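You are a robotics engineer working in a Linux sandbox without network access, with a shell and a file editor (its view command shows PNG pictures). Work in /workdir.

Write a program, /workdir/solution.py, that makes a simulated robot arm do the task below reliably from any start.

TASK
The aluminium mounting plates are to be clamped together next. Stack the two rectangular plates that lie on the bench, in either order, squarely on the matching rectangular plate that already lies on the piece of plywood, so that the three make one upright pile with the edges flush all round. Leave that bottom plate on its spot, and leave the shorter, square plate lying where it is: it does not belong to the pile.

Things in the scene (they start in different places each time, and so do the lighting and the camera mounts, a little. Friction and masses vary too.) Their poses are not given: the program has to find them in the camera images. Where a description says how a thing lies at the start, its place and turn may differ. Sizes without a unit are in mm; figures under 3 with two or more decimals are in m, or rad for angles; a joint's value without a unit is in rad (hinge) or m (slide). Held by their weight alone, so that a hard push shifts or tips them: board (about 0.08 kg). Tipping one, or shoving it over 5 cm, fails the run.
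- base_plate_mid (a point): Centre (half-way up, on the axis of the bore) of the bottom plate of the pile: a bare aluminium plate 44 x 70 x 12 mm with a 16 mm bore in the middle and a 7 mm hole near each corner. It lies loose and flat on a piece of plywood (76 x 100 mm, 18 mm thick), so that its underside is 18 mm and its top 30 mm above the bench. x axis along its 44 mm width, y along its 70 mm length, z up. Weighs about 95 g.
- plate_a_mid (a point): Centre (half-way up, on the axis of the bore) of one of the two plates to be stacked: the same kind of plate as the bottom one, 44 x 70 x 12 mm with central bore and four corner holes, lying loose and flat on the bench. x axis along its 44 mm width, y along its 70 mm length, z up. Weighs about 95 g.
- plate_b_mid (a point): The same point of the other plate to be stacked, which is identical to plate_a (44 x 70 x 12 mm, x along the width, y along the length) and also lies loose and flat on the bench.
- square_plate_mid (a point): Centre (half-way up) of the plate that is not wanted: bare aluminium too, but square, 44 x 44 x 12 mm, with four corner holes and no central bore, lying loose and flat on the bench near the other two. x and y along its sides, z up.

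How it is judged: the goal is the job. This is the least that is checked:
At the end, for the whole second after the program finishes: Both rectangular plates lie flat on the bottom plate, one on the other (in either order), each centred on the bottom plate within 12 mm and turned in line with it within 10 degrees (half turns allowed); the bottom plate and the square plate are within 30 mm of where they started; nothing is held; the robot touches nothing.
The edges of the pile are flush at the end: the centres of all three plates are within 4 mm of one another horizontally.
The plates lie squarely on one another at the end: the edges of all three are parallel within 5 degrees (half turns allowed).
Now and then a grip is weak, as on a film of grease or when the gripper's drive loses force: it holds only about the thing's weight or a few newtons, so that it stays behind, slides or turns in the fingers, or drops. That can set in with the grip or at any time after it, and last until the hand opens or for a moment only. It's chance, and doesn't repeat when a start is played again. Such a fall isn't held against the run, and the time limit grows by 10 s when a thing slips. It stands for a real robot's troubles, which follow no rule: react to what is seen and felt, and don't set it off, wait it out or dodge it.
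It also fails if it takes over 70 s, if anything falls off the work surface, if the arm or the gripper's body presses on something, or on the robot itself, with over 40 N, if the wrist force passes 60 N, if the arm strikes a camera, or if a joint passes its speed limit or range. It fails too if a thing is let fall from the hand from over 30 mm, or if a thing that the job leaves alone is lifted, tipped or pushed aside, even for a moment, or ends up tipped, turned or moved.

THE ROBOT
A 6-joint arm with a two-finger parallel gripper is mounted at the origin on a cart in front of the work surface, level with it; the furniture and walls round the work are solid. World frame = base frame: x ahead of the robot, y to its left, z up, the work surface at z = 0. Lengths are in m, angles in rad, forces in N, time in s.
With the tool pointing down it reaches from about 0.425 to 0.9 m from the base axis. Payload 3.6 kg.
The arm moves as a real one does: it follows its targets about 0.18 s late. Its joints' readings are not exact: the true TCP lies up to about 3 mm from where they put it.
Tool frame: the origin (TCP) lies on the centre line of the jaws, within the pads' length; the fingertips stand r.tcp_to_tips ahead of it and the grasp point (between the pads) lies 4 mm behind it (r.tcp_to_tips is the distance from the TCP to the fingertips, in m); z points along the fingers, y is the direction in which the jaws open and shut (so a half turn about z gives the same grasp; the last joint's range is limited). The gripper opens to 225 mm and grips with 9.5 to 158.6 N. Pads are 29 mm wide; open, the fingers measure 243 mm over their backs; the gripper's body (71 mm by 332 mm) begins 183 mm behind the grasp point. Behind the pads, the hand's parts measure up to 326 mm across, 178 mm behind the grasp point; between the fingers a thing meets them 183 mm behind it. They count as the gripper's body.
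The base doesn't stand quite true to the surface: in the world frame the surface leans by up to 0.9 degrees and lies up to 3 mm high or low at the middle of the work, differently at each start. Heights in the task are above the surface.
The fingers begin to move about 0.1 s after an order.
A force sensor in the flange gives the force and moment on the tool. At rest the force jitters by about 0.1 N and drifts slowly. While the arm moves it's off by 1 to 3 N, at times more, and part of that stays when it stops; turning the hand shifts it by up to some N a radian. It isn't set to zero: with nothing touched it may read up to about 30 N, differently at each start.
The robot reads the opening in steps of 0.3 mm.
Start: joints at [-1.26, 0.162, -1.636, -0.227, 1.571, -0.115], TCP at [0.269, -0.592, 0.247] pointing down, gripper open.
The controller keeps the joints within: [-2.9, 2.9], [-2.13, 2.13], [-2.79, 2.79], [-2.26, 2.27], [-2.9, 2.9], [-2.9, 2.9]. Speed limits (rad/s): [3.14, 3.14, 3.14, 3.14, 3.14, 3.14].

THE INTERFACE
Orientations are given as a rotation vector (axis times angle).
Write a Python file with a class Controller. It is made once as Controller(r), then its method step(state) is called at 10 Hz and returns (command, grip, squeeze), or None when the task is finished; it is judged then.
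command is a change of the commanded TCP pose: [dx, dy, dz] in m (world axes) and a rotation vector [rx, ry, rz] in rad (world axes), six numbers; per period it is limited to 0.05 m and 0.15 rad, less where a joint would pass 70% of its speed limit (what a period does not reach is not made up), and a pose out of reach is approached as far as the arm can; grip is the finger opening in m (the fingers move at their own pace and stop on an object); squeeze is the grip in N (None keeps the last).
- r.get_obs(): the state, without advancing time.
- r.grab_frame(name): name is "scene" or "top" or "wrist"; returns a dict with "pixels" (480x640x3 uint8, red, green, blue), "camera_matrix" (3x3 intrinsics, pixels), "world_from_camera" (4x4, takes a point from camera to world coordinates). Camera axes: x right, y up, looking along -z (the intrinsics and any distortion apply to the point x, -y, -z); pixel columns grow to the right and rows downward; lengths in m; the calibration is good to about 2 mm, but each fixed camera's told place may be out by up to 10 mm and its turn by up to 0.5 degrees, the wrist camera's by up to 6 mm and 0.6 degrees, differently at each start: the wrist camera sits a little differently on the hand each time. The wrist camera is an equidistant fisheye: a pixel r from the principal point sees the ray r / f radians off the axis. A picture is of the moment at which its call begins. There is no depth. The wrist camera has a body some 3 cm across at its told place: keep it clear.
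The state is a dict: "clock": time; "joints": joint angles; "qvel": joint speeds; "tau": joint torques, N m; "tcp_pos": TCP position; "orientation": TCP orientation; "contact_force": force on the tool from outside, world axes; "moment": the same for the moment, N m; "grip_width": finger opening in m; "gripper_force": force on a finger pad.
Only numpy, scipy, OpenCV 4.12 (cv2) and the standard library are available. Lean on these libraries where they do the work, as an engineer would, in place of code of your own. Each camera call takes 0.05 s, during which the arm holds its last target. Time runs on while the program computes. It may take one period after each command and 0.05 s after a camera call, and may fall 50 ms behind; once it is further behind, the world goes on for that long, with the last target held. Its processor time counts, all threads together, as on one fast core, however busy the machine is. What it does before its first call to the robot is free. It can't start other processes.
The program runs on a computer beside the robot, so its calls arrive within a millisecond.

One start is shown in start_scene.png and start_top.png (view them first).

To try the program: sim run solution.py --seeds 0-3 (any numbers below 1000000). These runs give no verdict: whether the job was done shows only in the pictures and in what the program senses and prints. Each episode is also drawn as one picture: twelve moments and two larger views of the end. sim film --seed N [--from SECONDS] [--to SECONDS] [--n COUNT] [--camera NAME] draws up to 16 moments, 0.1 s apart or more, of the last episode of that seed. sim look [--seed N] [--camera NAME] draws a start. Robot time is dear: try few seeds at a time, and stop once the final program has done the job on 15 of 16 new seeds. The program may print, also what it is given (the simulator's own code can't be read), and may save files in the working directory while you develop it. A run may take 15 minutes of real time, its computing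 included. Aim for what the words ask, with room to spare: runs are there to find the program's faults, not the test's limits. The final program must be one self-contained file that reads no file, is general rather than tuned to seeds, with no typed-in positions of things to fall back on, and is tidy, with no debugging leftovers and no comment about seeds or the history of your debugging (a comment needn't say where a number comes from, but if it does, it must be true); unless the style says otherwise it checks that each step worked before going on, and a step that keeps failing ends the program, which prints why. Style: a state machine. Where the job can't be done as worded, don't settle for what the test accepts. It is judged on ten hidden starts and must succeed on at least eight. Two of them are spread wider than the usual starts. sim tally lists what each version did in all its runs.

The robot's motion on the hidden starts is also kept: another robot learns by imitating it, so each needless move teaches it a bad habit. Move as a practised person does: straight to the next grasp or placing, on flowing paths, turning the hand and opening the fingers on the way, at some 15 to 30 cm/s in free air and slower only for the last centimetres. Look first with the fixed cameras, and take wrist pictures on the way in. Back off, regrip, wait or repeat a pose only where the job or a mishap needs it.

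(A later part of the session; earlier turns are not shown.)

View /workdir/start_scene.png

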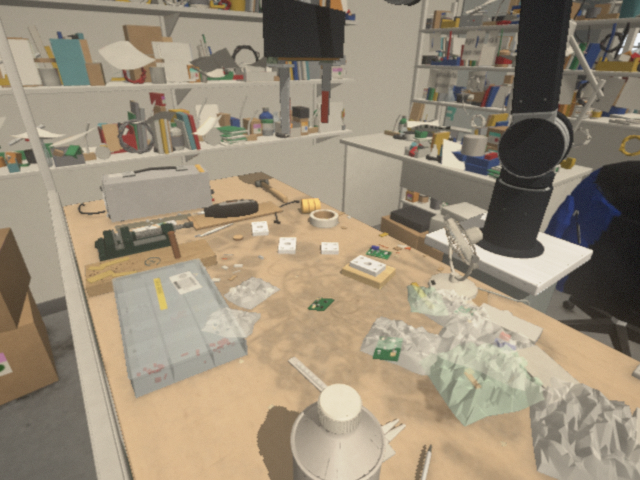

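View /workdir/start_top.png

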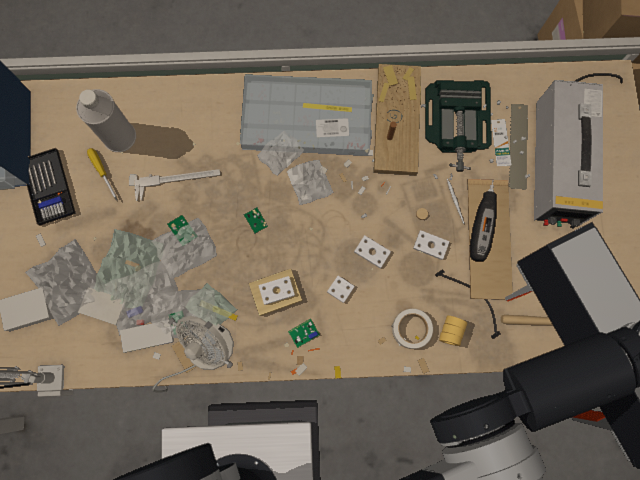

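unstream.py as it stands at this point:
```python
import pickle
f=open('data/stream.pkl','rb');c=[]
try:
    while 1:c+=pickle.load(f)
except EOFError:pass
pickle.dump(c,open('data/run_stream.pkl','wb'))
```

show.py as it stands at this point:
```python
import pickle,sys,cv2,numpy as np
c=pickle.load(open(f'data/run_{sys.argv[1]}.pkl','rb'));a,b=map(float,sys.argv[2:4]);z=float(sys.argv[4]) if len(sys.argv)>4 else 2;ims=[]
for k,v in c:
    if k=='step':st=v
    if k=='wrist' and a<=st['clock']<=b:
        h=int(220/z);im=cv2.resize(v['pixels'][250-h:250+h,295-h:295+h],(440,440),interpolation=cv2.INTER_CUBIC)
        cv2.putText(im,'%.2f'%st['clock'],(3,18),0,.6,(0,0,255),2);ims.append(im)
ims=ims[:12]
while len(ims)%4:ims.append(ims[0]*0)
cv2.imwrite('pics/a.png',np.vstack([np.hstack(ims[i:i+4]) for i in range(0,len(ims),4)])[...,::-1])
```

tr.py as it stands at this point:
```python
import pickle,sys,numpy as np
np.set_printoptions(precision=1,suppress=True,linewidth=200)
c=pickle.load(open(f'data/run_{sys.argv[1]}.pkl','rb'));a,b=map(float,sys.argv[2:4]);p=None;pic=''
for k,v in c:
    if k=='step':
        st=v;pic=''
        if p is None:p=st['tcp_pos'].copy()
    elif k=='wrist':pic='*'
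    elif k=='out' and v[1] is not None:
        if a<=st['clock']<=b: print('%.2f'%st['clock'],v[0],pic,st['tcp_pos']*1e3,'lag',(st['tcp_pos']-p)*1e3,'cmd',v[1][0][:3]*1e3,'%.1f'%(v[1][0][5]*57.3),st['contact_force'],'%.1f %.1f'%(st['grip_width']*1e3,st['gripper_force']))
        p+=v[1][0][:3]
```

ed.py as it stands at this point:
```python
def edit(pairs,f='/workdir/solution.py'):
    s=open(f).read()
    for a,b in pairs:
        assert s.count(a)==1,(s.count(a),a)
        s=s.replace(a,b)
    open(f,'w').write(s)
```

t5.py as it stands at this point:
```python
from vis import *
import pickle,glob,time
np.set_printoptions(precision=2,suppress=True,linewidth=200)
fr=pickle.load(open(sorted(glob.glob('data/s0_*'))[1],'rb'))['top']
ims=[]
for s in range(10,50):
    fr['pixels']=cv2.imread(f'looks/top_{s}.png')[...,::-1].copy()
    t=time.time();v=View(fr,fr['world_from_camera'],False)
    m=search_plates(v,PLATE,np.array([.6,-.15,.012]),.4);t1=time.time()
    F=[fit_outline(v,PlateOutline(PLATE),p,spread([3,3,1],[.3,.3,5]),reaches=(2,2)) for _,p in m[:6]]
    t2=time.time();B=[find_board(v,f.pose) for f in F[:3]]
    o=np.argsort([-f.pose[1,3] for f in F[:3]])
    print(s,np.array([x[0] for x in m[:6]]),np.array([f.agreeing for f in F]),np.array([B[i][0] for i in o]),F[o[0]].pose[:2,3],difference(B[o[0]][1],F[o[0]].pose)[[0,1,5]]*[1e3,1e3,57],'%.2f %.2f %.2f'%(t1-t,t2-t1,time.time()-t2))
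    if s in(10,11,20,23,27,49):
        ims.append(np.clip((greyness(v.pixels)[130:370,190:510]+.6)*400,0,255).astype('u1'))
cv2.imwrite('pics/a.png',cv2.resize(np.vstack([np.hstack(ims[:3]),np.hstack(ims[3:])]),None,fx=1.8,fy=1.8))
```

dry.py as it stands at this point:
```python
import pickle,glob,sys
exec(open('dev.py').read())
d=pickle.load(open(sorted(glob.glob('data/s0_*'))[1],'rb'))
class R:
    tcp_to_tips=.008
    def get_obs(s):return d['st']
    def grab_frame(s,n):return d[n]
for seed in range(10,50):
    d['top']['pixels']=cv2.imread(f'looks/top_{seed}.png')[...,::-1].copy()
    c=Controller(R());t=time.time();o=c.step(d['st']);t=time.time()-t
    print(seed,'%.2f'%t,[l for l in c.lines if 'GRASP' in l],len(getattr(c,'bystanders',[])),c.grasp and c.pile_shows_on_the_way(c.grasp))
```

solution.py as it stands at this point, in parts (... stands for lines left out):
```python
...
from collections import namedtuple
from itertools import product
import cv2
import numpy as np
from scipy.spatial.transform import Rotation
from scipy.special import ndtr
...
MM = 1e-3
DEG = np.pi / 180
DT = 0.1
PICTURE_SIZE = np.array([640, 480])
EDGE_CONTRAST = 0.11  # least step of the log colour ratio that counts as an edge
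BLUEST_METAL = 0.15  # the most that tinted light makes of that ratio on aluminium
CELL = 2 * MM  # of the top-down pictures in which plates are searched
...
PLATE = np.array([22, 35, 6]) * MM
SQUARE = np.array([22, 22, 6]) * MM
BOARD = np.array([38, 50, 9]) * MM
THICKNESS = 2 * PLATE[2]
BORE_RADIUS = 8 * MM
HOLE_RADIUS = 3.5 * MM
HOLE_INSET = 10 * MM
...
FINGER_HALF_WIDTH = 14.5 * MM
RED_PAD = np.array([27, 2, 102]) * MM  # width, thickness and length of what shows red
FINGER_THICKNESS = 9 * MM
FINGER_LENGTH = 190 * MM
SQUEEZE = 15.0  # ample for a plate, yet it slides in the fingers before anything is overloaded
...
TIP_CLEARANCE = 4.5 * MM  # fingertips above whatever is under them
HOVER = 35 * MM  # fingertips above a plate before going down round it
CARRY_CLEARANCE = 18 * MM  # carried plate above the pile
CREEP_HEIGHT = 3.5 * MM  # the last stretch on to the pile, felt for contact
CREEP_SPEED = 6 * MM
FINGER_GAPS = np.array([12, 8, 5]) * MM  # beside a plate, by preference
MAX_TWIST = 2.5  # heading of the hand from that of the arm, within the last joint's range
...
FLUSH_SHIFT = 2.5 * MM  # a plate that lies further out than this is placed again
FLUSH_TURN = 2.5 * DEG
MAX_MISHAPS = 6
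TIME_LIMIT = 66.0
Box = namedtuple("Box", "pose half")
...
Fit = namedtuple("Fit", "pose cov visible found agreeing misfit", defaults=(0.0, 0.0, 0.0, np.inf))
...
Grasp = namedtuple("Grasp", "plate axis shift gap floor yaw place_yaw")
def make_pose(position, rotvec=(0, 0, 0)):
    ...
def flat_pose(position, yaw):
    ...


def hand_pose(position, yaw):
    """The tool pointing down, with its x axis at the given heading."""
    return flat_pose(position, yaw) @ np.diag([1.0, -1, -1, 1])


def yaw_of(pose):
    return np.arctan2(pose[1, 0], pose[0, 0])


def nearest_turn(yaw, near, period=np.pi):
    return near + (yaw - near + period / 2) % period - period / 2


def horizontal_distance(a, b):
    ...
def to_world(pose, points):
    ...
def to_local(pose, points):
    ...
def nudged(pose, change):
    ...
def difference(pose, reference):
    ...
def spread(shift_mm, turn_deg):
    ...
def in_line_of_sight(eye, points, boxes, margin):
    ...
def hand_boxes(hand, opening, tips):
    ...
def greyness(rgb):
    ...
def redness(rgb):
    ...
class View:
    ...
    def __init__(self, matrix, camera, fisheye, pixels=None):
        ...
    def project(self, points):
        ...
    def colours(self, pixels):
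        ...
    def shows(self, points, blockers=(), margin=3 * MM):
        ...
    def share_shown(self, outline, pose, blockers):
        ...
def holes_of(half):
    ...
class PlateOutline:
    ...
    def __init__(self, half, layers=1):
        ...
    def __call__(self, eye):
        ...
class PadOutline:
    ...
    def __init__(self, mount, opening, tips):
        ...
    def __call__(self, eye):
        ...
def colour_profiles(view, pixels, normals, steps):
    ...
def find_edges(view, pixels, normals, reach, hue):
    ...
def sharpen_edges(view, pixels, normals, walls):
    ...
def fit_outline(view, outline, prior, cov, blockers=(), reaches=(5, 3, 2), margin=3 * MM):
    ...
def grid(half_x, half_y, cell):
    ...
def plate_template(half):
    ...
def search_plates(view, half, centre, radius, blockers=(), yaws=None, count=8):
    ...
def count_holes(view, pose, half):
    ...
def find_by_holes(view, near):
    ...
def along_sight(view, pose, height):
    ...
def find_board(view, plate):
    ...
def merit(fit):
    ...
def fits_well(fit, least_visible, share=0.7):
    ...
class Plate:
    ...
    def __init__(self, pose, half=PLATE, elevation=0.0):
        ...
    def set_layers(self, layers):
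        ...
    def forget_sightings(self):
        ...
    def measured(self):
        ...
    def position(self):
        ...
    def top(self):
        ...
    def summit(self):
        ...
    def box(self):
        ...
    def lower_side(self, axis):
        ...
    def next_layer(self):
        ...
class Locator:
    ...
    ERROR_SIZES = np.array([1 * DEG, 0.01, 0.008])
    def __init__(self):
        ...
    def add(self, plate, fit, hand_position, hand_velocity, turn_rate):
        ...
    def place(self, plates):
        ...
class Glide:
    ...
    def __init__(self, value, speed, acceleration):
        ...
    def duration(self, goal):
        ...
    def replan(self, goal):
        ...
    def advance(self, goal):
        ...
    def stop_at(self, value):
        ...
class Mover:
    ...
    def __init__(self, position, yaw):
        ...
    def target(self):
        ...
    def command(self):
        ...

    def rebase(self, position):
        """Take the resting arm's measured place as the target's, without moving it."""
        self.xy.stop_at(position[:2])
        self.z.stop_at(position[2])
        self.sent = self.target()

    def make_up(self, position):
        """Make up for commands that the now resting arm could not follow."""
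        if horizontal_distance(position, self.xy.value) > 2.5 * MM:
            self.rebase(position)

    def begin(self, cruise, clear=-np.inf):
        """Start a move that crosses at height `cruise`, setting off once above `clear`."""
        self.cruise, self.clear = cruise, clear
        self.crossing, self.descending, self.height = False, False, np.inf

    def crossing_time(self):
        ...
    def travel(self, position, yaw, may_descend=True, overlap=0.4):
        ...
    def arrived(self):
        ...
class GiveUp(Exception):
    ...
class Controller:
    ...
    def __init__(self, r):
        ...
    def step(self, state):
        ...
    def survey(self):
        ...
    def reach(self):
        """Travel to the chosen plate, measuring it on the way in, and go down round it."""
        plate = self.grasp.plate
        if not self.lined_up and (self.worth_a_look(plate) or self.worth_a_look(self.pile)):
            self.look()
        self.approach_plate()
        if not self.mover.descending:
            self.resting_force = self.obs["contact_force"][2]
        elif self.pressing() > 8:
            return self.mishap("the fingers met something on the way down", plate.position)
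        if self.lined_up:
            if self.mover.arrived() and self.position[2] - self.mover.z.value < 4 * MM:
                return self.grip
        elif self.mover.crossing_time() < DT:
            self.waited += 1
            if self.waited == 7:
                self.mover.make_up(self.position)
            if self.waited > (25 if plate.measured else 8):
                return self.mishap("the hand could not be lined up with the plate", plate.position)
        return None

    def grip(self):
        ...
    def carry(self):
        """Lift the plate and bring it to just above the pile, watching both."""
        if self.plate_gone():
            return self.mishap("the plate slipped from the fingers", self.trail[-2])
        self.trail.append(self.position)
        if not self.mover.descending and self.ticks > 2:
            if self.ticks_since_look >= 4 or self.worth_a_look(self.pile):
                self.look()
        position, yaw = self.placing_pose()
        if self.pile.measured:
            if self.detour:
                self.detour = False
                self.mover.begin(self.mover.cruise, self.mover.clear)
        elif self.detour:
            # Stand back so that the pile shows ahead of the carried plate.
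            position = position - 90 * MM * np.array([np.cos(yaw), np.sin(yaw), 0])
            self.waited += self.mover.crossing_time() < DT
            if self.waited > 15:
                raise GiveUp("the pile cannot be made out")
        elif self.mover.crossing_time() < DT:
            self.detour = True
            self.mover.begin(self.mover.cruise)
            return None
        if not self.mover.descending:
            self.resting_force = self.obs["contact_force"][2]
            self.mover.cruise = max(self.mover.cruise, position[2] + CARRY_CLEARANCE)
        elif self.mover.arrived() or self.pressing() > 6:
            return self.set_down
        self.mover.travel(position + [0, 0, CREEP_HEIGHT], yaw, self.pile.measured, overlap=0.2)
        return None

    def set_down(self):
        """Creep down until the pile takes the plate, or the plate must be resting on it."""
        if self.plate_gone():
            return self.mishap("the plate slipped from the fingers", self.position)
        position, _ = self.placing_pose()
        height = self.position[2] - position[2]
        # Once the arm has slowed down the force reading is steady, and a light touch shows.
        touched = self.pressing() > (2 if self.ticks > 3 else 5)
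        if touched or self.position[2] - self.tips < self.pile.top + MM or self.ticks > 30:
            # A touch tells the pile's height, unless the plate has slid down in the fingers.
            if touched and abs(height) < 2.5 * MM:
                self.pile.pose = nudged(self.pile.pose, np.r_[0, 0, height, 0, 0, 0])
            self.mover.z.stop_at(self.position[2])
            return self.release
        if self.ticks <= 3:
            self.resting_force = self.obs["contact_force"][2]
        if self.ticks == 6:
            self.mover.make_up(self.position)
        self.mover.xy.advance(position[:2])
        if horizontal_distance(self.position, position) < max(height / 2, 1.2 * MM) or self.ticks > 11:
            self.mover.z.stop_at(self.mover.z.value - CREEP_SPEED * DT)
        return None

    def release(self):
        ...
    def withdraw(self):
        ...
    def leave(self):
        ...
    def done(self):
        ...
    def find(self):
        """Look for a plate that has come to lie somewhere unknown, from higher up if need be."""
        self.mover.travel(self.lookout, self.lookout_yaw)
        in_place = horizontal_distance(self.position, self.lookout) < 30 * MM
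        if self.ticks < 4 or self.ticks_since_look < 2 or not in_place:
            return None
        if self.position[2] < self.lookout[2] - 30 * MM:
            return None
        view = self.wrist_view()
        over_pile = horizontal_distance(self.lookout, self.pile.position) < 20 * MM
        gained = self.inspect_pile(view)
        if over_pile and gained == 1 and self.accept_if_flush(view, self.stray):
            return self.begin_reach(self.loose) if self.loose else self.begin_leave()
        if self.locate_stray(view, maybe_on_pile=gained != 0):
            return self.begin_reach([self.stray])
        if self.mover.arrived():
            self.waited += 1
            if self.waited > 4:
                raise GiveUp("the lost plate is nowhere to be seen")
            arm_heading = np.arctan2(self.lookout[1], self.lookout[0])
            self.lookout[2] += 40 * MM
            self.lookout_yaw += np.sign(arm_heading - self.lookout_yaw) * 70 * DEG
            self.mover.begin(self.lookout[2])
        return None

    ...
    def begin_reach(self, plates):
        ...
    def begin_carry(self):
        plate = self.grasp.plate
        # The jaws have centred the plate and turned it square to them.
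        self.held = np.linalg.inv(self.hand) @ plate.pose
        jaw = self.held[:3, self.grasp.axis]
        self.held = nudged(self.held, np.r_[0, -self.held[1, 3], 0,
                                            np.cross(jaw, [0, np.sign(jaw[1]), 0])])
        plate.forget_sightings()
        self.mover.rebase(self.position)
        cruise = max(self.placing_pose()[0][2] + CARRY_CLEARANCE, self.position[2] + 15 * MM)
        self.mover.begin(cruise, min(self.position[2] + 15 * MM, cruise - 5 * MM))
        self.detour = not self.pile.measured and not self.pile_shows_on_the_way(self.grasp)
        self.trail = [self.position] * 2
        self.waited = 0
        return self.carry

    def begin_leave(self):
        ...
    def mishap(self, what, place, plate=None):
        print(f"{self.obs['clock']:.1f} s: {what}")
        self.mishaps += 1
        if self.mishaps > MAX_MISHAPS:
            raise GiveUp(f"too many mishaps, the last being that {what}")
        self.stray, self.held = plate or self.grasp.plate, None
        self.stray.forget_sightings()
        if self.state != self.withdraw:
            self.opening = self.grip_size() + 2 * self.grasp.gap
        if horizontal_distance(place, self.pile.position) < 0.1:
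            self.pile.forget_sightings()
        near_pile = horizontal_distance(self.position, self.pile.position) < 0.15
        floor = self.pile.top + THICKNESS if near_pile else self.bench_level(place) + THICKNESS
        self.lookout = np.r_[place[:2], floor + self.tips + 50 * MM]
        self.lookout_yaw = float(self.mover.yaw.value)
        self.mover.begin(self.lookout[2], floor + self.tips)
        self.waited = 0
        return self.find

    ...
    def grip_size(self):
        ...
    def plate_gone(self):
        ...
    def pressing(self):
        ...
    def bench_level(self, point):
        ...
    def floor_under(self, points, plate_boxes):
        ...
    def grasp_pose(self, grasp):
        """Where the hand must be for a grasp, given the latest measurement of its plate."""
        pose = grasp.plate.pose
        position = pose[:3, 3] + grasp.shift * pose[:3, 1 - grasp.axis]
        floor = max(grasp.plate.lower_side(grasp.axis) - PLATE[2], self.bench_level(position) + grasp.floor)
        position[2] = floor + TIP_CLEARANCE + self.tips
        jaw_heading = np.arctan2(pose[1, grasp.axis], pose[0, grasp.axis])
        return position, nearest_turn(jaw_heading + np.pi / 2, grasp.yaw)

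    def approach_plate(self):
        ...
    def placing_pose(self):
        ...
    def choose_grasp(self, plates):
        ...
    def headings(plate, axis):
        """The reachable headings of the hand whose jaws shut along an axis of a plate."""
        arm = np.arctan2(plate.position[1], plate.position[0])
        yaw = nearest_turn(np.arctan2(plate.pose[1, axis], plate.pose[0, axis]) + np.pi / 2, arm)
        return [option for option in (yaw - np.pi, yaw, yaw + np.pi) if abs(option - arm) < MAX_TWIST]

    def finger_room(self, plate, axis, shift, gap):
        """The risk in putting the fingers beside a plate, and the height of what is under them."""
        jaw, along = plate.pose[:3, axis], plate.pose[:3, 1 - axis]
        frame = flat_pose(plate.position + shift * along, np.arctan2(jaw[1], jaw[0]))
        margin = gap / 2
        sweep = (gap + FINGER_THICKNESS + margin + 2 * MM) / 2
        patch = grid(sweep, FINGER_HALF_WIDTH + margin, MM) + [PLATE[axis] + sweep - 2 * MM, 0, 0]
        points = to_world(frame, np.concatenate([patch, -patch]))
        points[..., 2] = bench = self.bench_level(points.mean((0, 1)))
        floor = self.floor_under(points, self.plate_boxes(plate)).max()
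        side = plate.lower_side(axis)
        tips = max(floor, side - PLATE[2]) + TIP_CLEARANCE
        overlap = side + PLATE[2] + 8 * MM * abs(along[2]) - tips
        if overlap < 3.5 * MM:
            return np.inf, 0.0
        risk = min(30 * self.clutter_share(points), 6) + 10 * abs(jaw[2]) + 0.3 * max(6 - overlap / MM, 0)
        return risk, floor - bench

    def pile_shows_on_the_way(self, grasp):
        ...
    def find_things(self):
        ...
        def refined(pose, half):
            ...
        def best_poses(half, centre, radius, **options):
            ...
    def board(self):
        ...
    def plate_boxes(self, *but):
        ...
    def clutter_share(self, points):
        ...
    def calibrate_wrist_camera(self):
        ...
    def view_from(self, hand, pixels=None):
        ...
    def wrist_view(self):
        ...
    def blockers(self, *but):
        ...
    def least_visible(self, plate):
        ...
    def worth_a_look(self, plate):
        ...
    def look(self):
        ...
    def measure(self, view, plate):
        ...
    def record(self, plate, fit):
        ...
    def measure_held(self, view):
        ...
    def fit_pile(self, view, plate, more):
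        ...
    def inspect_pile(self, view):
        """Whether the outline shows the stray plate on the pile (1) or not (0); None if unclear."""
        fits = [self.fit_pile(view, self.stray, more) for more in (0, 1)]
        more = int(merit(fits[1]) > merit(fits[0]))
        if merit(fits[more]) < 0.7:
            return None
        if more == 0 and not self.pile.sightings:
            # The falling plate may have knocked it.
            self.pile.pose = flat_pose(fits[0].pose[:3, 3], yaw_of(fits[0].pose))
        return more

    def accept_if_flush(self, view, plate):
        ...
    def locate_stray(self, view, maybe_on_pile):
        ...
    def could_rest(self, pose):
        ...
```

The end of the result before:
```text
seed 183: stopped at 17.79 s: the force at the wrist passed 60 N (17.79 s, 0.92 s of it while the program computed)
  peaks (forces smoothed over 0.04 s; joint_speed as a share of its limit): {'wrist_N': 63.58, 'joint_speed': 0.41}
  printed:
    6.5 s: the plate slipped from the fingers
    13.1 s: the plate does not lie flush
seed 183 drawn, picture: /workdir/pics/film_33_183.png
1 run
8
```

```bash
cd /workdir && python3 unstream.py; cp data/run_stream.pkl old2/lean183b.pkl; sed -n '/GRASP-DROP/,$p' data/run_stream.txt | cut -c1-190; python3 show.py stream 7 23 2.4; python3 tr.py stream 16.8 23
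```

View /workdir/pics/a.png

```text
6.14 GRASP-DROP
6.54 FIND tcp [438.87  29.66  49.25] w 39.6 f 0.0
7.14 STRAY True [411.35 -14.95   9.7    0.     0.   149.94] 0.0 [0.1  0.1  0.09 0.67]
7.14 GRASP [411.35 -14.95   9.7    0.     0.   149.94] axis 0 [12.  5.  0.] yaws [58.89 59.94 58.93]
7.14 REACH tcp [435.29  30.07  80.62] w 54.0 f 0.0
7.14 SLOW 0.30
7.67   meas tgt [411.4  -14.9    4.91  -0.15  -0.24 150.64] [0.86 0.86 0.56 2.98] -> [411.3  -14.54   9.02] [0. 0. 0.] d 51
7.67   meas pile [458.58  62.55  27.82   0.03   0.13 148.82] [0.96 0.96 0.96 0.41] -> [459.17  62.55  27.82] [0. 0. 0.] d 40
7.92   meas tgt [411.3  -14.45   3.64  -0.18  -0.22 150.81] [0.83 0.83 0.62 2.43] -> [411.39 -14.13   8.44] [0. 0. 0.] d 32
8.18   meas tgt [411.54 -13.55   2.37  -0.18  -0.18 150.79] [0.71 0.71 0.56 1.6 ] -> [411.81 -13.4    8.08] [0. 0. 0.] d 5
9.12 GRIP tcp [406.04 -23.86  18.43] w 54.0 f 0.0
9.53 CARRY tcp [406.11 -23.88  14.73] w 44.0 f 15.0
9.53 GRIPPED err [ 0.16 -0.01  0.11] detour False press 0.0
9.72   held 2 [ 15.15   0.57   0.18 -12.69 -12.32  89.76] [0.57 0.57 0.51 0.7 ]
10.18   held 1 [ 15.19   0.2    0.18 -12.69 -12.31  89.75] [0.67 0.67 0.58 0.87]
10.93 SET_DOWN tcp [451.6   47.63  57.84] w 44.0 f 15.0
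12.43 RELEASE tcp [451.59  49.32  44.77] w 44.0 f 15.0
12.43 PLACED err [0.27 0.01 5.13] -0.01 press 7.3 dz 0.0
12.62 GRASP [ 636.09 -295.94    4.5     0.      0.    166.31] axis 1 [ 0. 12.  0.] yaws [ 58.48 -13.69 -31.18]
12.62 WITHDRAW tcp [451.88  49.33  44.53] w 52.4 f 0.0
13.12 FLUSH False [] holes [ 3.98  1.55 -1.  ]
13.12 FIND tcp [447.32  49.58  65.42] w 67.9 f 0.0
13.47 FLUSH False [0.96 0.96 0.87 0.68] holes [4.04 1.91 0.  ]
13.47 STRAY True [463.14  64.7   39.95   0.     0.   148.82] None [ 0.  0.  0. inf]
13.47 GRASP [463.14  64.7   39.95   0.     0.   148.82] axis 1 [ 0.    8.   30.05] yaws [ 57.64 -31.18 -31.18]
13.47 REACH tcp [454.68  50.96  92.26] w 67.9 f 0.0
13.47 SLOW 0.35
16.27 GRIP tcp [463.15  64.83  50.28] w 85.9 f 0.0
16.67 CARRY tcp [463.11  64.82  46.43] w 69.8 f 15.0
16.67 GRIPPED err [-0.03  0.11 -0.02] detour True press 0.0
16.87   held 1 [   0.08    0.     -6.48   -0.04   -0.   -180.  ] [ 0.  0.  0. inf]
17.32   held 1 [   0.08    0.     -6.48   -0.04   -0.   -180.  ] [0.02 0.02 0.02 0.37]
17.57   held 1 [   0.08    0.     -6.48   -0.04   -0.   -180.  ] [0.02 0.02 0.02 0.49]
17.57   meas pile [459.35  62.58  28.     0.25  -0.23 148.92] [0.77 0.77 0.76 0.62] -> [458.96  62.24  27.99] [0. 0. 0.] d 35
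16.87 carry * [462.6  64.8  46.4] lag [-0.2 -0.2 -8.5] cmd [0.  0.  6.2] 0.0 [ 6.9  7.6 13. ] 69.8 15.0
17.02 carry  [458.3  64.9  48.9] lag [ -4.5  -0.2 -12.2] cmd [-3.6  2.   2.5] -0.0 [3.1 8.1 5.6] 69.8 15.0
17.12 carry  [459.8  65.   54.9] lag [ 0.6 -2.1 -8.6] cmd [-9.5  5.2  0. ] -0.0 [5.5 6.3 7.7] 69.8 15.0
17.22 carry  [459.2  66.2  60.1] lag [ 9.5 -6.  -3.4] cmd [-13.4   7.3   0. ] -0.0 [2.3 5.1 4.7] 69.8 15.0
17.32 carry * [458.1  69.7  65.9] lag [21.8 -9.9  2.3] cmd [-15.2   8.3   0. ] -0.0 [8.3 4.8 9.3] 69.8 15.0
17.47 carry  [443.3  77.3  66.2] lag [ 22.3 -10.5   2.7] cmd [-15.1   8.2   0. ] -0.0 [4.8 7.  7.5] 69.8 15.0
17.57 carry * [430.9  83.5  65.6] lag [ 24.9 -12.5   2. ] cmd [-6.8  3.4  0.2] 0.0 [4.5 5.2 8.1] 69.8 15.0
17.72 carry  [412.6  92.9  64.9] lag [13.4 -6.5  1.1] cmd [ 5.2 -3.6  0. ] 0.0 [2.8 8.3 7.1] 69.8 15.4
```

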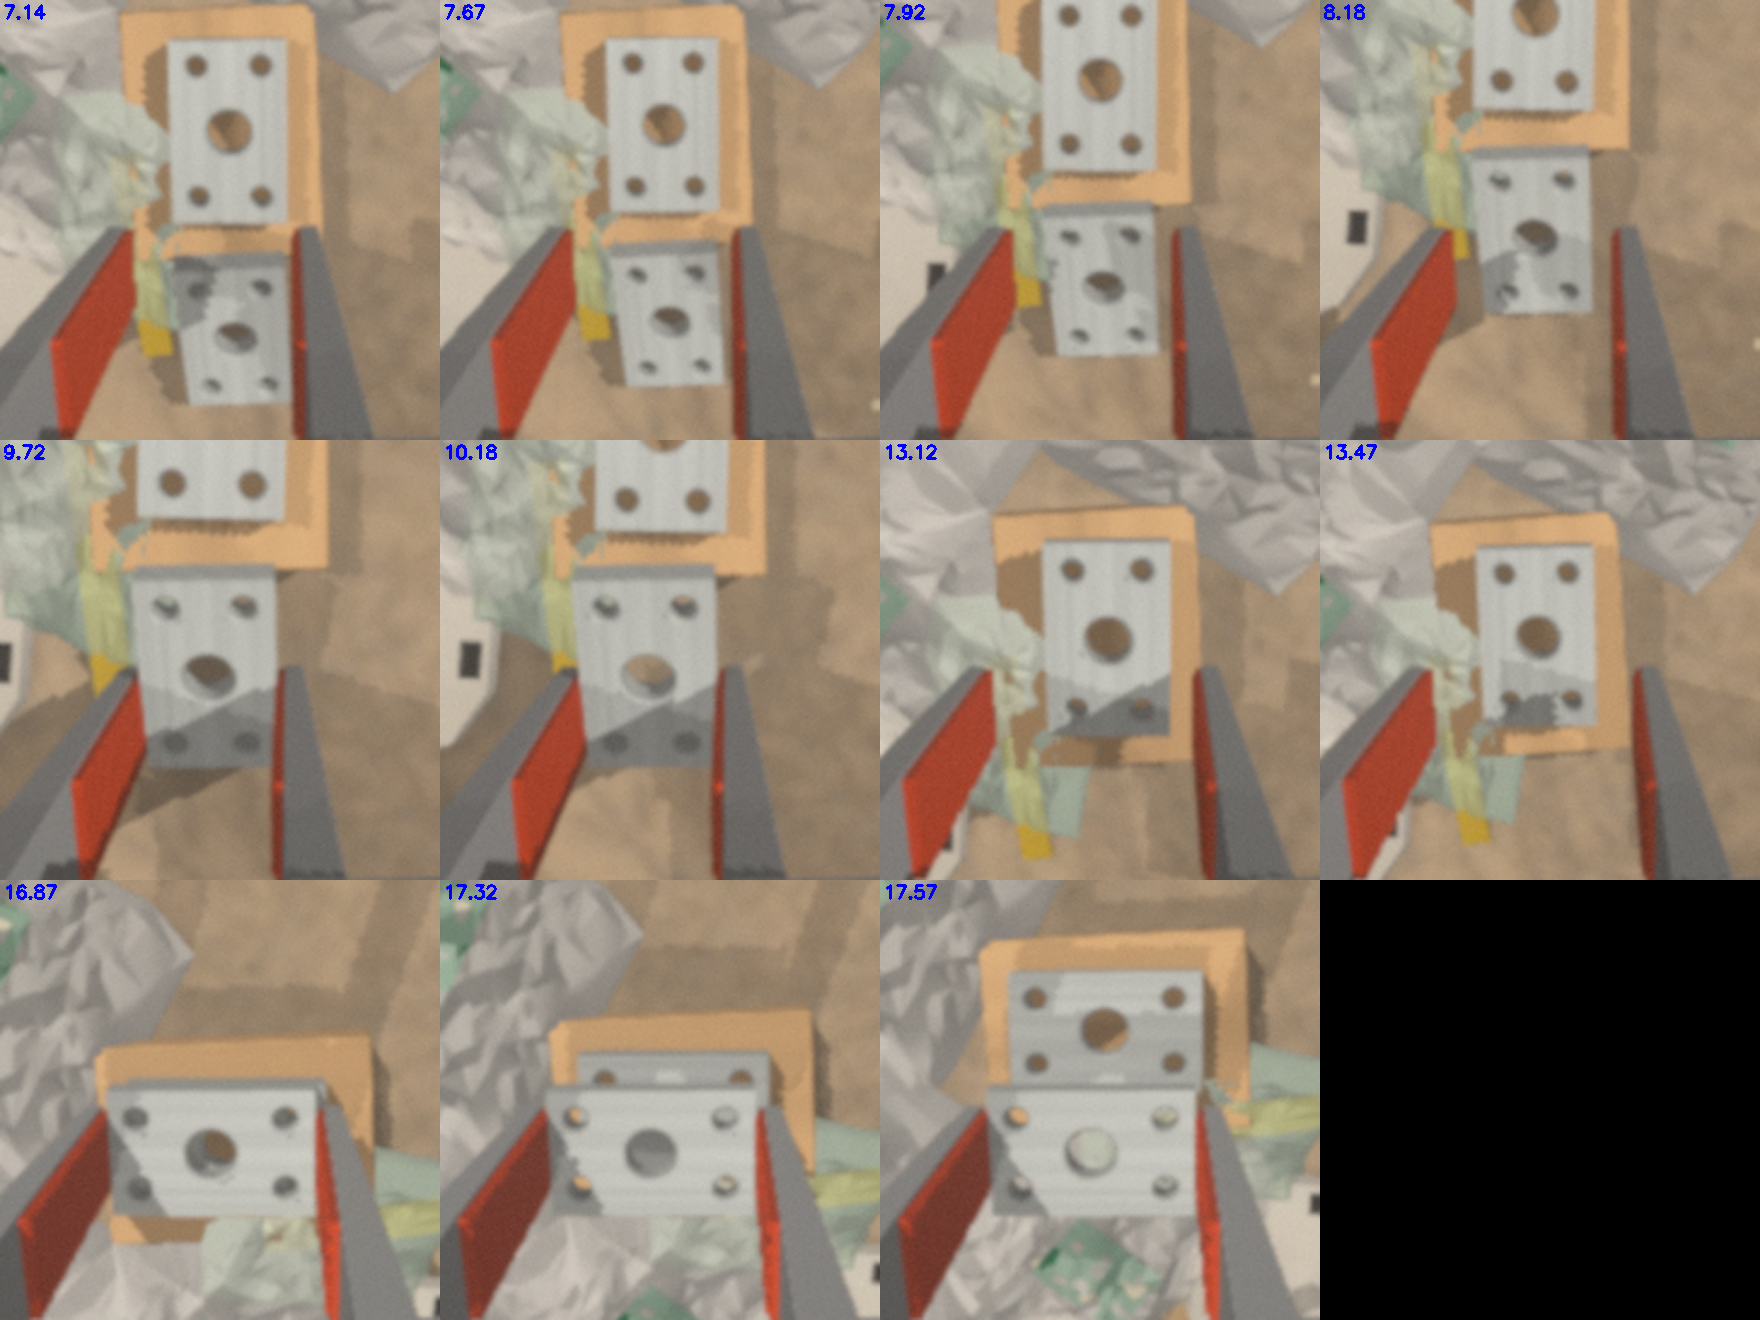

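```bash
cd /workdir && python3 - <<'E'
from ed import edit
edit([('''    def make_up(self, position):
        """Make up for commands that the now resting arm could not follow."""
        if horizontal_distance(position, self.xy.value) > 2.5 * MM:
            self.rebase(position)

''',''),
('''            if self.waited == 7:
                self.mover.make_up(self.position)
''',''),
('''        if self.ticks == 6:
            self.mover.make_up(self.position)
''',''),("or self.ticks > 11:","or self.ticks > 8:")],f='/workdir/solution.py')
E
sim film --seed 183 --from 17.5 --to 17.79 --n 4 --camera scene; python3 - <<'E'
import cv2,pickle,numpy as np,glob,os
f=max(glob.glob('pics/part_*'),key=os.path.getmtime);a=cv2.imread(f);print(a.shape)
c=pickle.load(open('data/run_stream.pkl','rb'));top=[v for k,v in c if k=='top'][0];w=[v for k,v in c if k=='wrist'][-1]
st=[v for k,v in c if k=='step'][-1];print(st)
b=np.hstack([cv2.resize(top['pixels'][200:480,130:450],None,fx=2.4,fy=2.4),cv2.resize(w['pixels'][:336,80:520],None,fx=2,fy=2)])[...,::-1]
a=cv2.resize(a,(b.shape[1],int(a.shape[0]*b.shape[1]/a.shape[1])));cv2.imwrite('pics/a.png',np.vstack([a,b]))
E
```

View /workdir/pics/a.png

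```text
picture: /workdir/pics/part_2_183.png
(900, 1200, 3)
{'clock': 17.7167, 'joints': array([ 0.0436668 , -0.11352491, -2.54929433, -0.86632185,  1.57086827,
        0.58768093]), 'qvel': array([ 0.11701692, -0.20318282, -0.16412037,  0.0403845 , -0.00172002,
        0.10893367]), 'tau': array([ 12.16655563, -49.81685186,  16.40706941,  -5.02962732,
         0.9611896 ,   1.8984973 ]), 'tcp_pos': array([0.41259579, 0.0929169 , 0.06485945]), 'orientation': array([-3.02561784e+00,  8.43905675e-01, -1.97854395e-03]), 'contact_force': array([2.77215942, 8.31043297, 7.08838737]), 'moment': array([ 0.0659478 ,  0.08052579, -0.01395978]), 'gripper_force': 15.396565290211583, 'grip_width': 0.069804}
```

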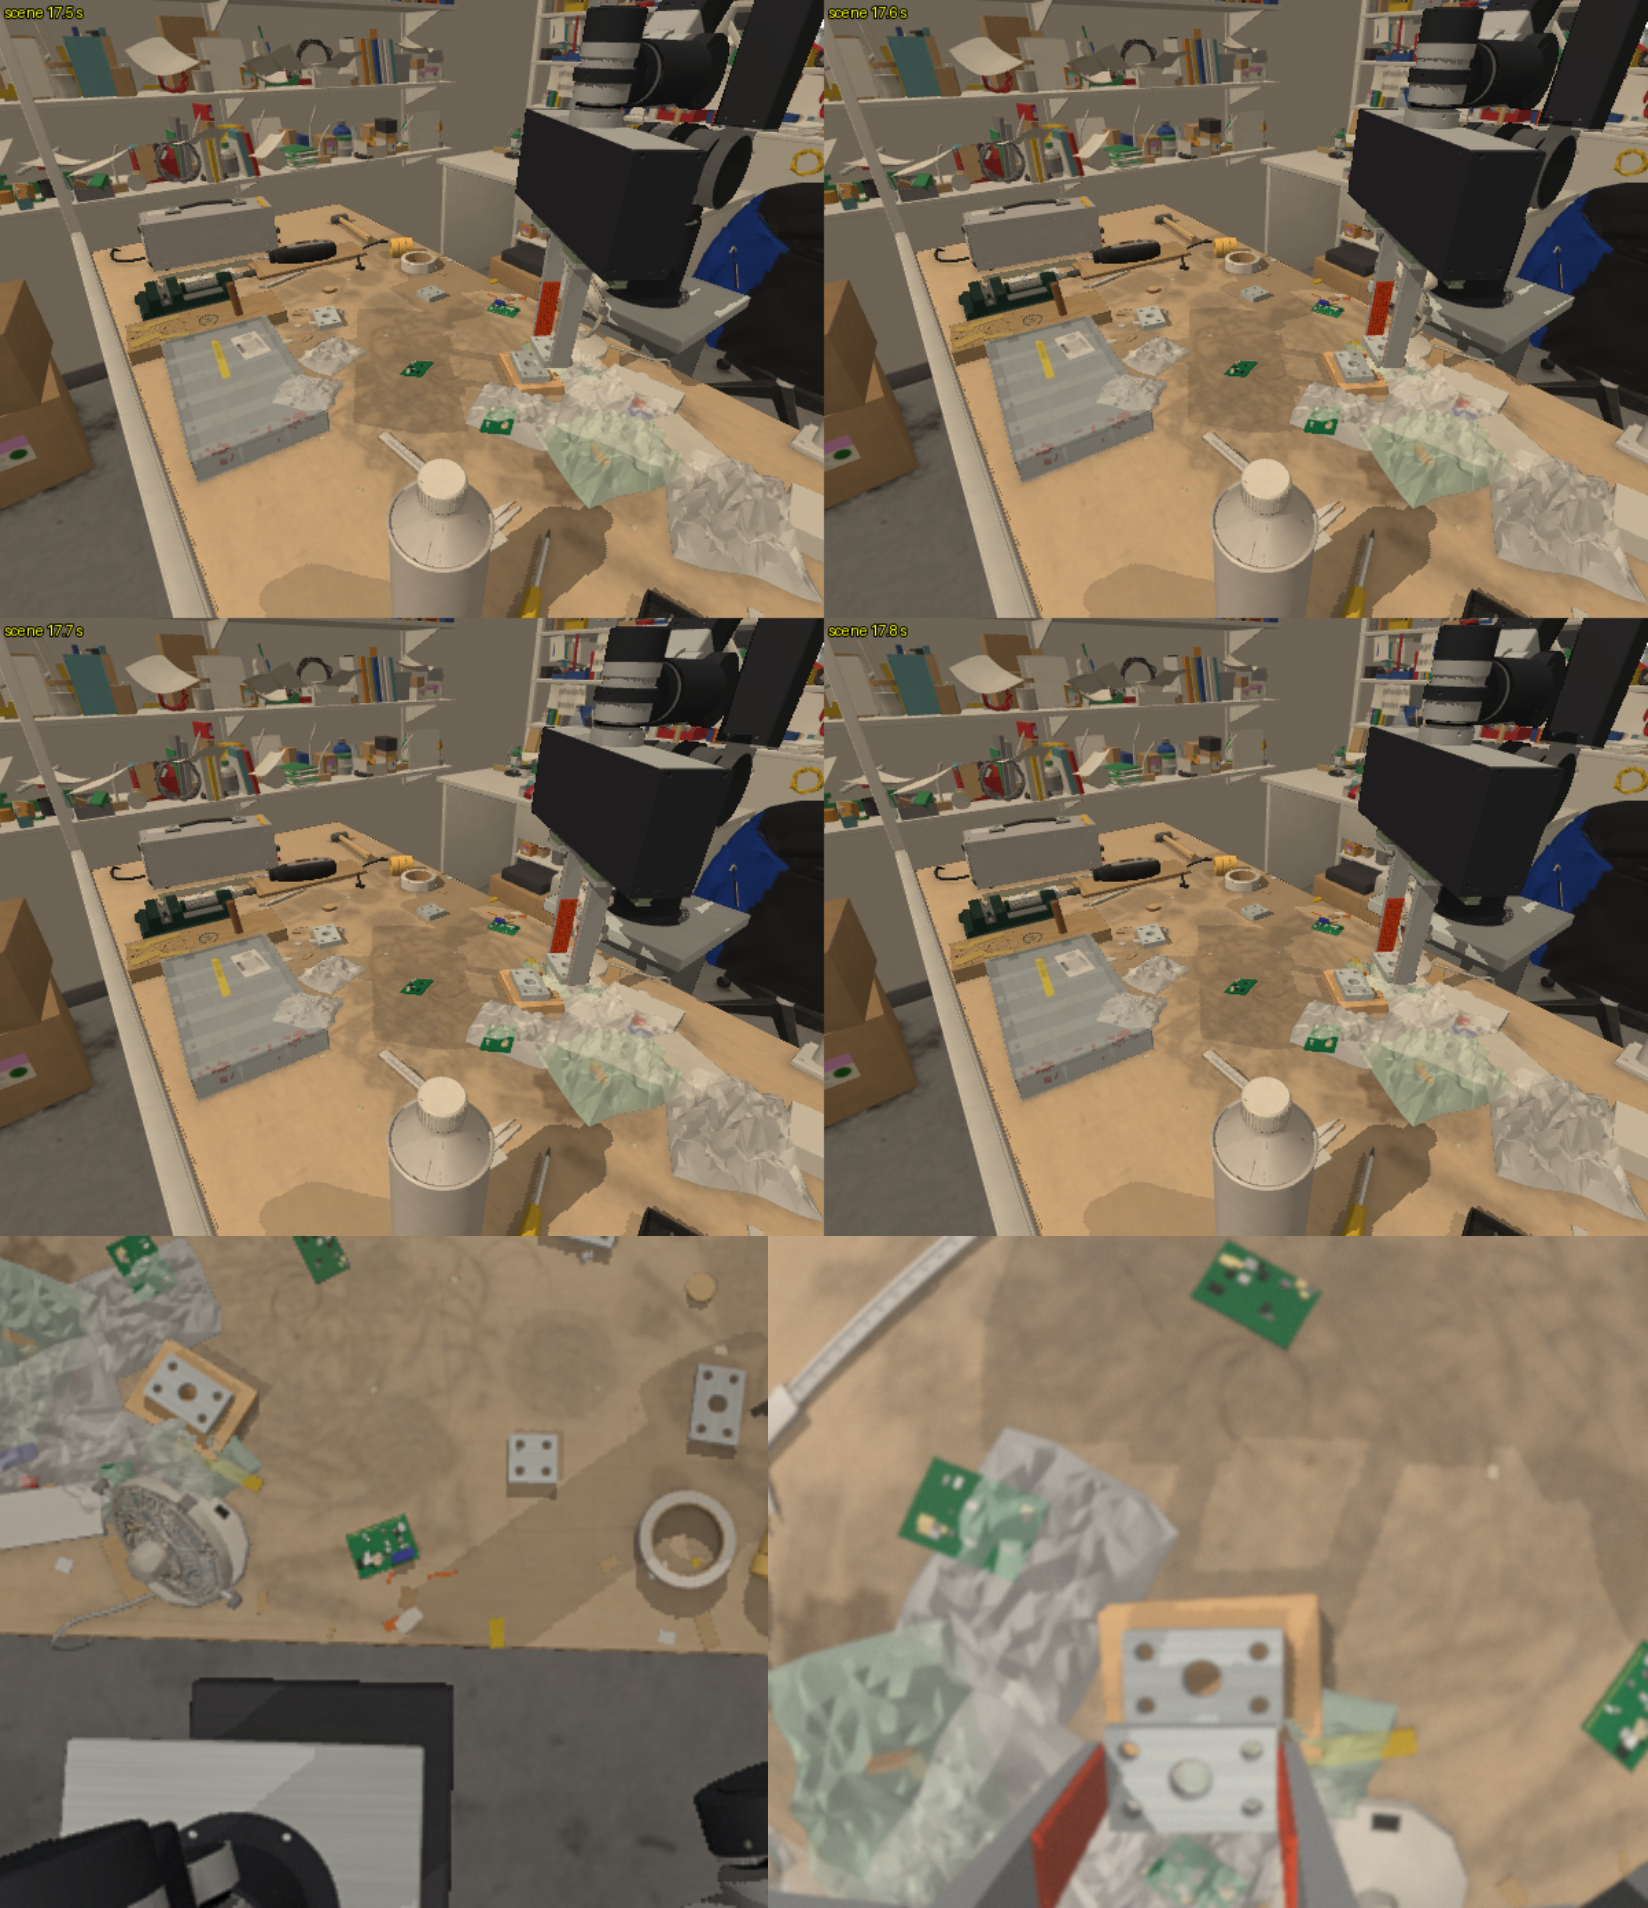

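```bash
cd /workdir && cat > t21.py <<'E'
import pickle,glob
exec(open('solution.py').read())
d=pickle.load(open(sorted(glob.glob('data/s0_*'))[1],'rb'))
class R:
    tcp_to_tips=.008
    def get_obs(s):return d['st']
    def grab_frame(s,n):return d[n]
bg=cv2.resize(np.median([cv2.imread(f'looks/top_{s}.png') for s in range(10,15)],0).astype('u1')*0+cv2.imread('looks/top_183.png'),None,fx=2.5,fy=2.5);o=[]
for seed in range(10,250):
    d['top']['pixels']=cv2.imread(f'looks/top_{seed}.png')[...,::-1].copy()
    c=Controller(R())
    if not c.find_things():continue
    for p,col in [(c.pile,(0,0,255))]+[(q,(255,0,0)) for q in c.loose]+[(q,(0,160,0)) for q in c.bystanders]:
        cv2.circle(bg,tuple((c.top_view.project(p.position)*2.5).astype(int)),3,col,-1)
    o.append([np.hypot(*(c.pile.position[:2]-[.37,.067]))*1e3,seed,*c.pile.position[:2]*1e3,yaw_of(c.pile.pose)/DEG])
print(np.round(sorted(o)[:10]))
cv2.imwrite('pics/a.png',bg)
E
python3 t21.py
```

View /workdir/pics/a.png

```text
[[ 96. 122. 458.  29. 148.]
 [108. 213. 478.  64.   1.]
 [108. 248. 473.  35.  30.]
 [109.  42. 477.  44.  35.]
 [113. 183. 483.  72. 147.]
 [115.  78. 484.  54.  13.]
 [116. 164. 447. -20. 155.]
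 [116. 109. 418. -39. 165.]
 [120. 128. 468.  -1.   8.]
 [121. 204. 489.  86.  -0.]]
```

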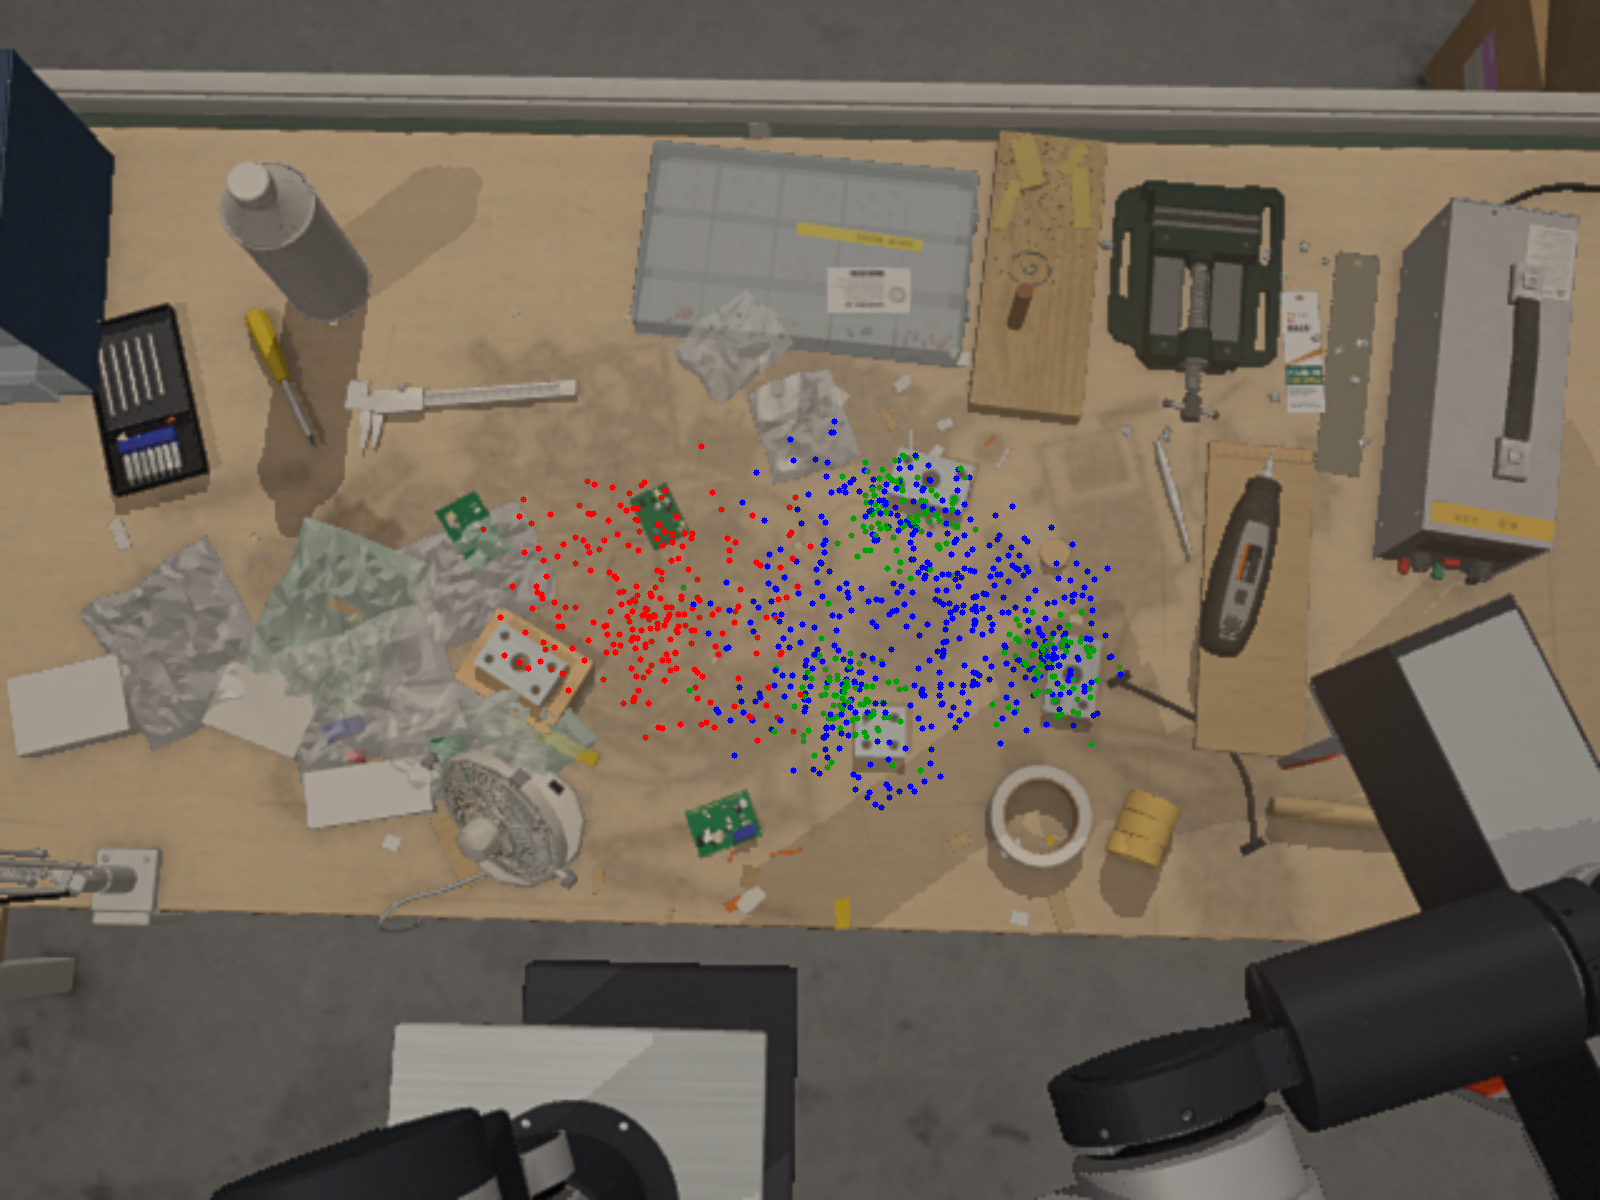

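```bash
cd /workdir && python3 - <<'E'
from ed import edit
edit([('''            # Stand back so that the pile shows ahead of the carried plate.
            position = position - 90 * MM * np.array([np.cos(yaw), np.sin(yaw), 0])
''','''            position[:2], yaw = self.viewpoint
'''),
('''        self.trail = [self.position] * 2
''','''        # From short of the pile, facing it, the camera sees it past the carried plate.
        way = (self.pile.position - self.position)[:2]
        arm = heading_of(self.pile.position)
        twist = np.clip(nearest_turn(heading_of(way) - arm, 0, 2 * np.pi), -MAX_TWIST, MAX_TWIST)
        self.viewpoint = self.pile.position[:2] - 90 * MM * way / np.linalg.norm(way), arm + twist
        self.trail = [self.position] * 2
'''),
('''def yaw_of(pose):
    return np.arctan2(pose[1, 0], pose[0, 0])
''','''def heading_of(vector):
    return np.arctan2(vector[1], vector[0])


def yaw_of(pose):
    return heading_of(pose[:, 0])
'''),
('''            arm_heading = np.arctan2(self.lookout[1], self.lookout[0])
''',''),("np.sign(arm_heading - self.lookout_yaw)","np.sign(heading_of(self.lookout) - self.lookout_yaw)"),
('''        jaw_heading = np.arctan2(pose[1, grasp.axis], pose[0, grasp.axis])
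        return position, nearest_turn(jaw_heading + np.pi / 2, grasp.yaw)
''','''        return position, nearest_turn(heading_of(pose[:, grasp.axis]) + np.pi / 2, grasp.yaw)
'''),
('''        arm = np.arctan2(plate.position[1], plate.position[0])
        yaw = nearest_turn(np.arctan2(plate.pose[1, axis], plate.pose[0, axis]) + np.pi / 2, arm)
''','''        arm = heading_of(plate.position)
        yaw = nearest_turn(heading_of(plate.pose[:, axis]) + np.pi / 2, arm)
'''),
("np.arctan2(jaw[1], jaw[0]))","heading_of(jaw))"),
('''        if horizontal_distance(place, self.pile.position) < 0.1:
            self.pile.forget_sightings()
''',''),
('''        if more == 0 and not self.pile.sightings:
            # The falling plate may have knocked it.
            self.pile.pose = flat_pose(fits[0].pose[:3, 3], yaw_of(fits[0].pose))
        return more
''','''        if more == 0 and horizontal_distance(fits[0].pose[:3, 3], self.pile.position) > 3 * MM:
            # It has been knocked.
            self.pile.forget_sightings()
            self.pile.pose = flat_pose(fits[0].pose[:3, 3], yaw_of(fits[0].pose))
        return more
'''),
('''        if self.locate_stray(view, maybe_on_pile=gained != 0):
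''','''        if self.locate_stray(view, maybe_on_pile=gained != 0):
            beside_pile = horizontal_distance(self.stray.position, self.pile.position) < 0.13
            if beside_pile and self.stray.position[2] < self.pile.top + 2 * MM:
                # It may have struck the pile or the board as it fell.
                self.pile.forget_sightings()
'''),
],f='/workdir/solution.py')
E
python3 - <<'E'
import pickle,glob,numpy as np,cv2
d=pickle.load(open(sorted(glob.glob('/workdir/data/s0_*'))[1],'rb'));f=d['scene'];K=np.array(f['camera_matrix']);T=np.array(f['world_from_camera'])
im=cv2.resize(f['pixels'][150:260,250:430],None,fx=8,fy=8,interpolation=cv2.INTER_CUBIC)
def ray(u,v): return T[:3,:3]@np.array([(u-K[0][2])/K[0][0],-(v-K[1][2])/K[1][1],-1])
def pr(p):
    q=(p-T[:3,3])@T[:3,:3];return np.array([K[0,2]+K[0,0]*q[0]/-q[2],K[1,2]-K[1,1]*q[1]/-q[2]])
for x in (.30,.42):
  for z in (0,.025,.05):
    cv2.circle(im,tuple(((pr(np.array([x,-.38,z]))-[250,150])*8).astype(int)),4,(255,0,0),-1)
cv2.imwrite('/workdir/pics/a.png',im[...,::-1])
E
```

View /workdir/pics/a.png

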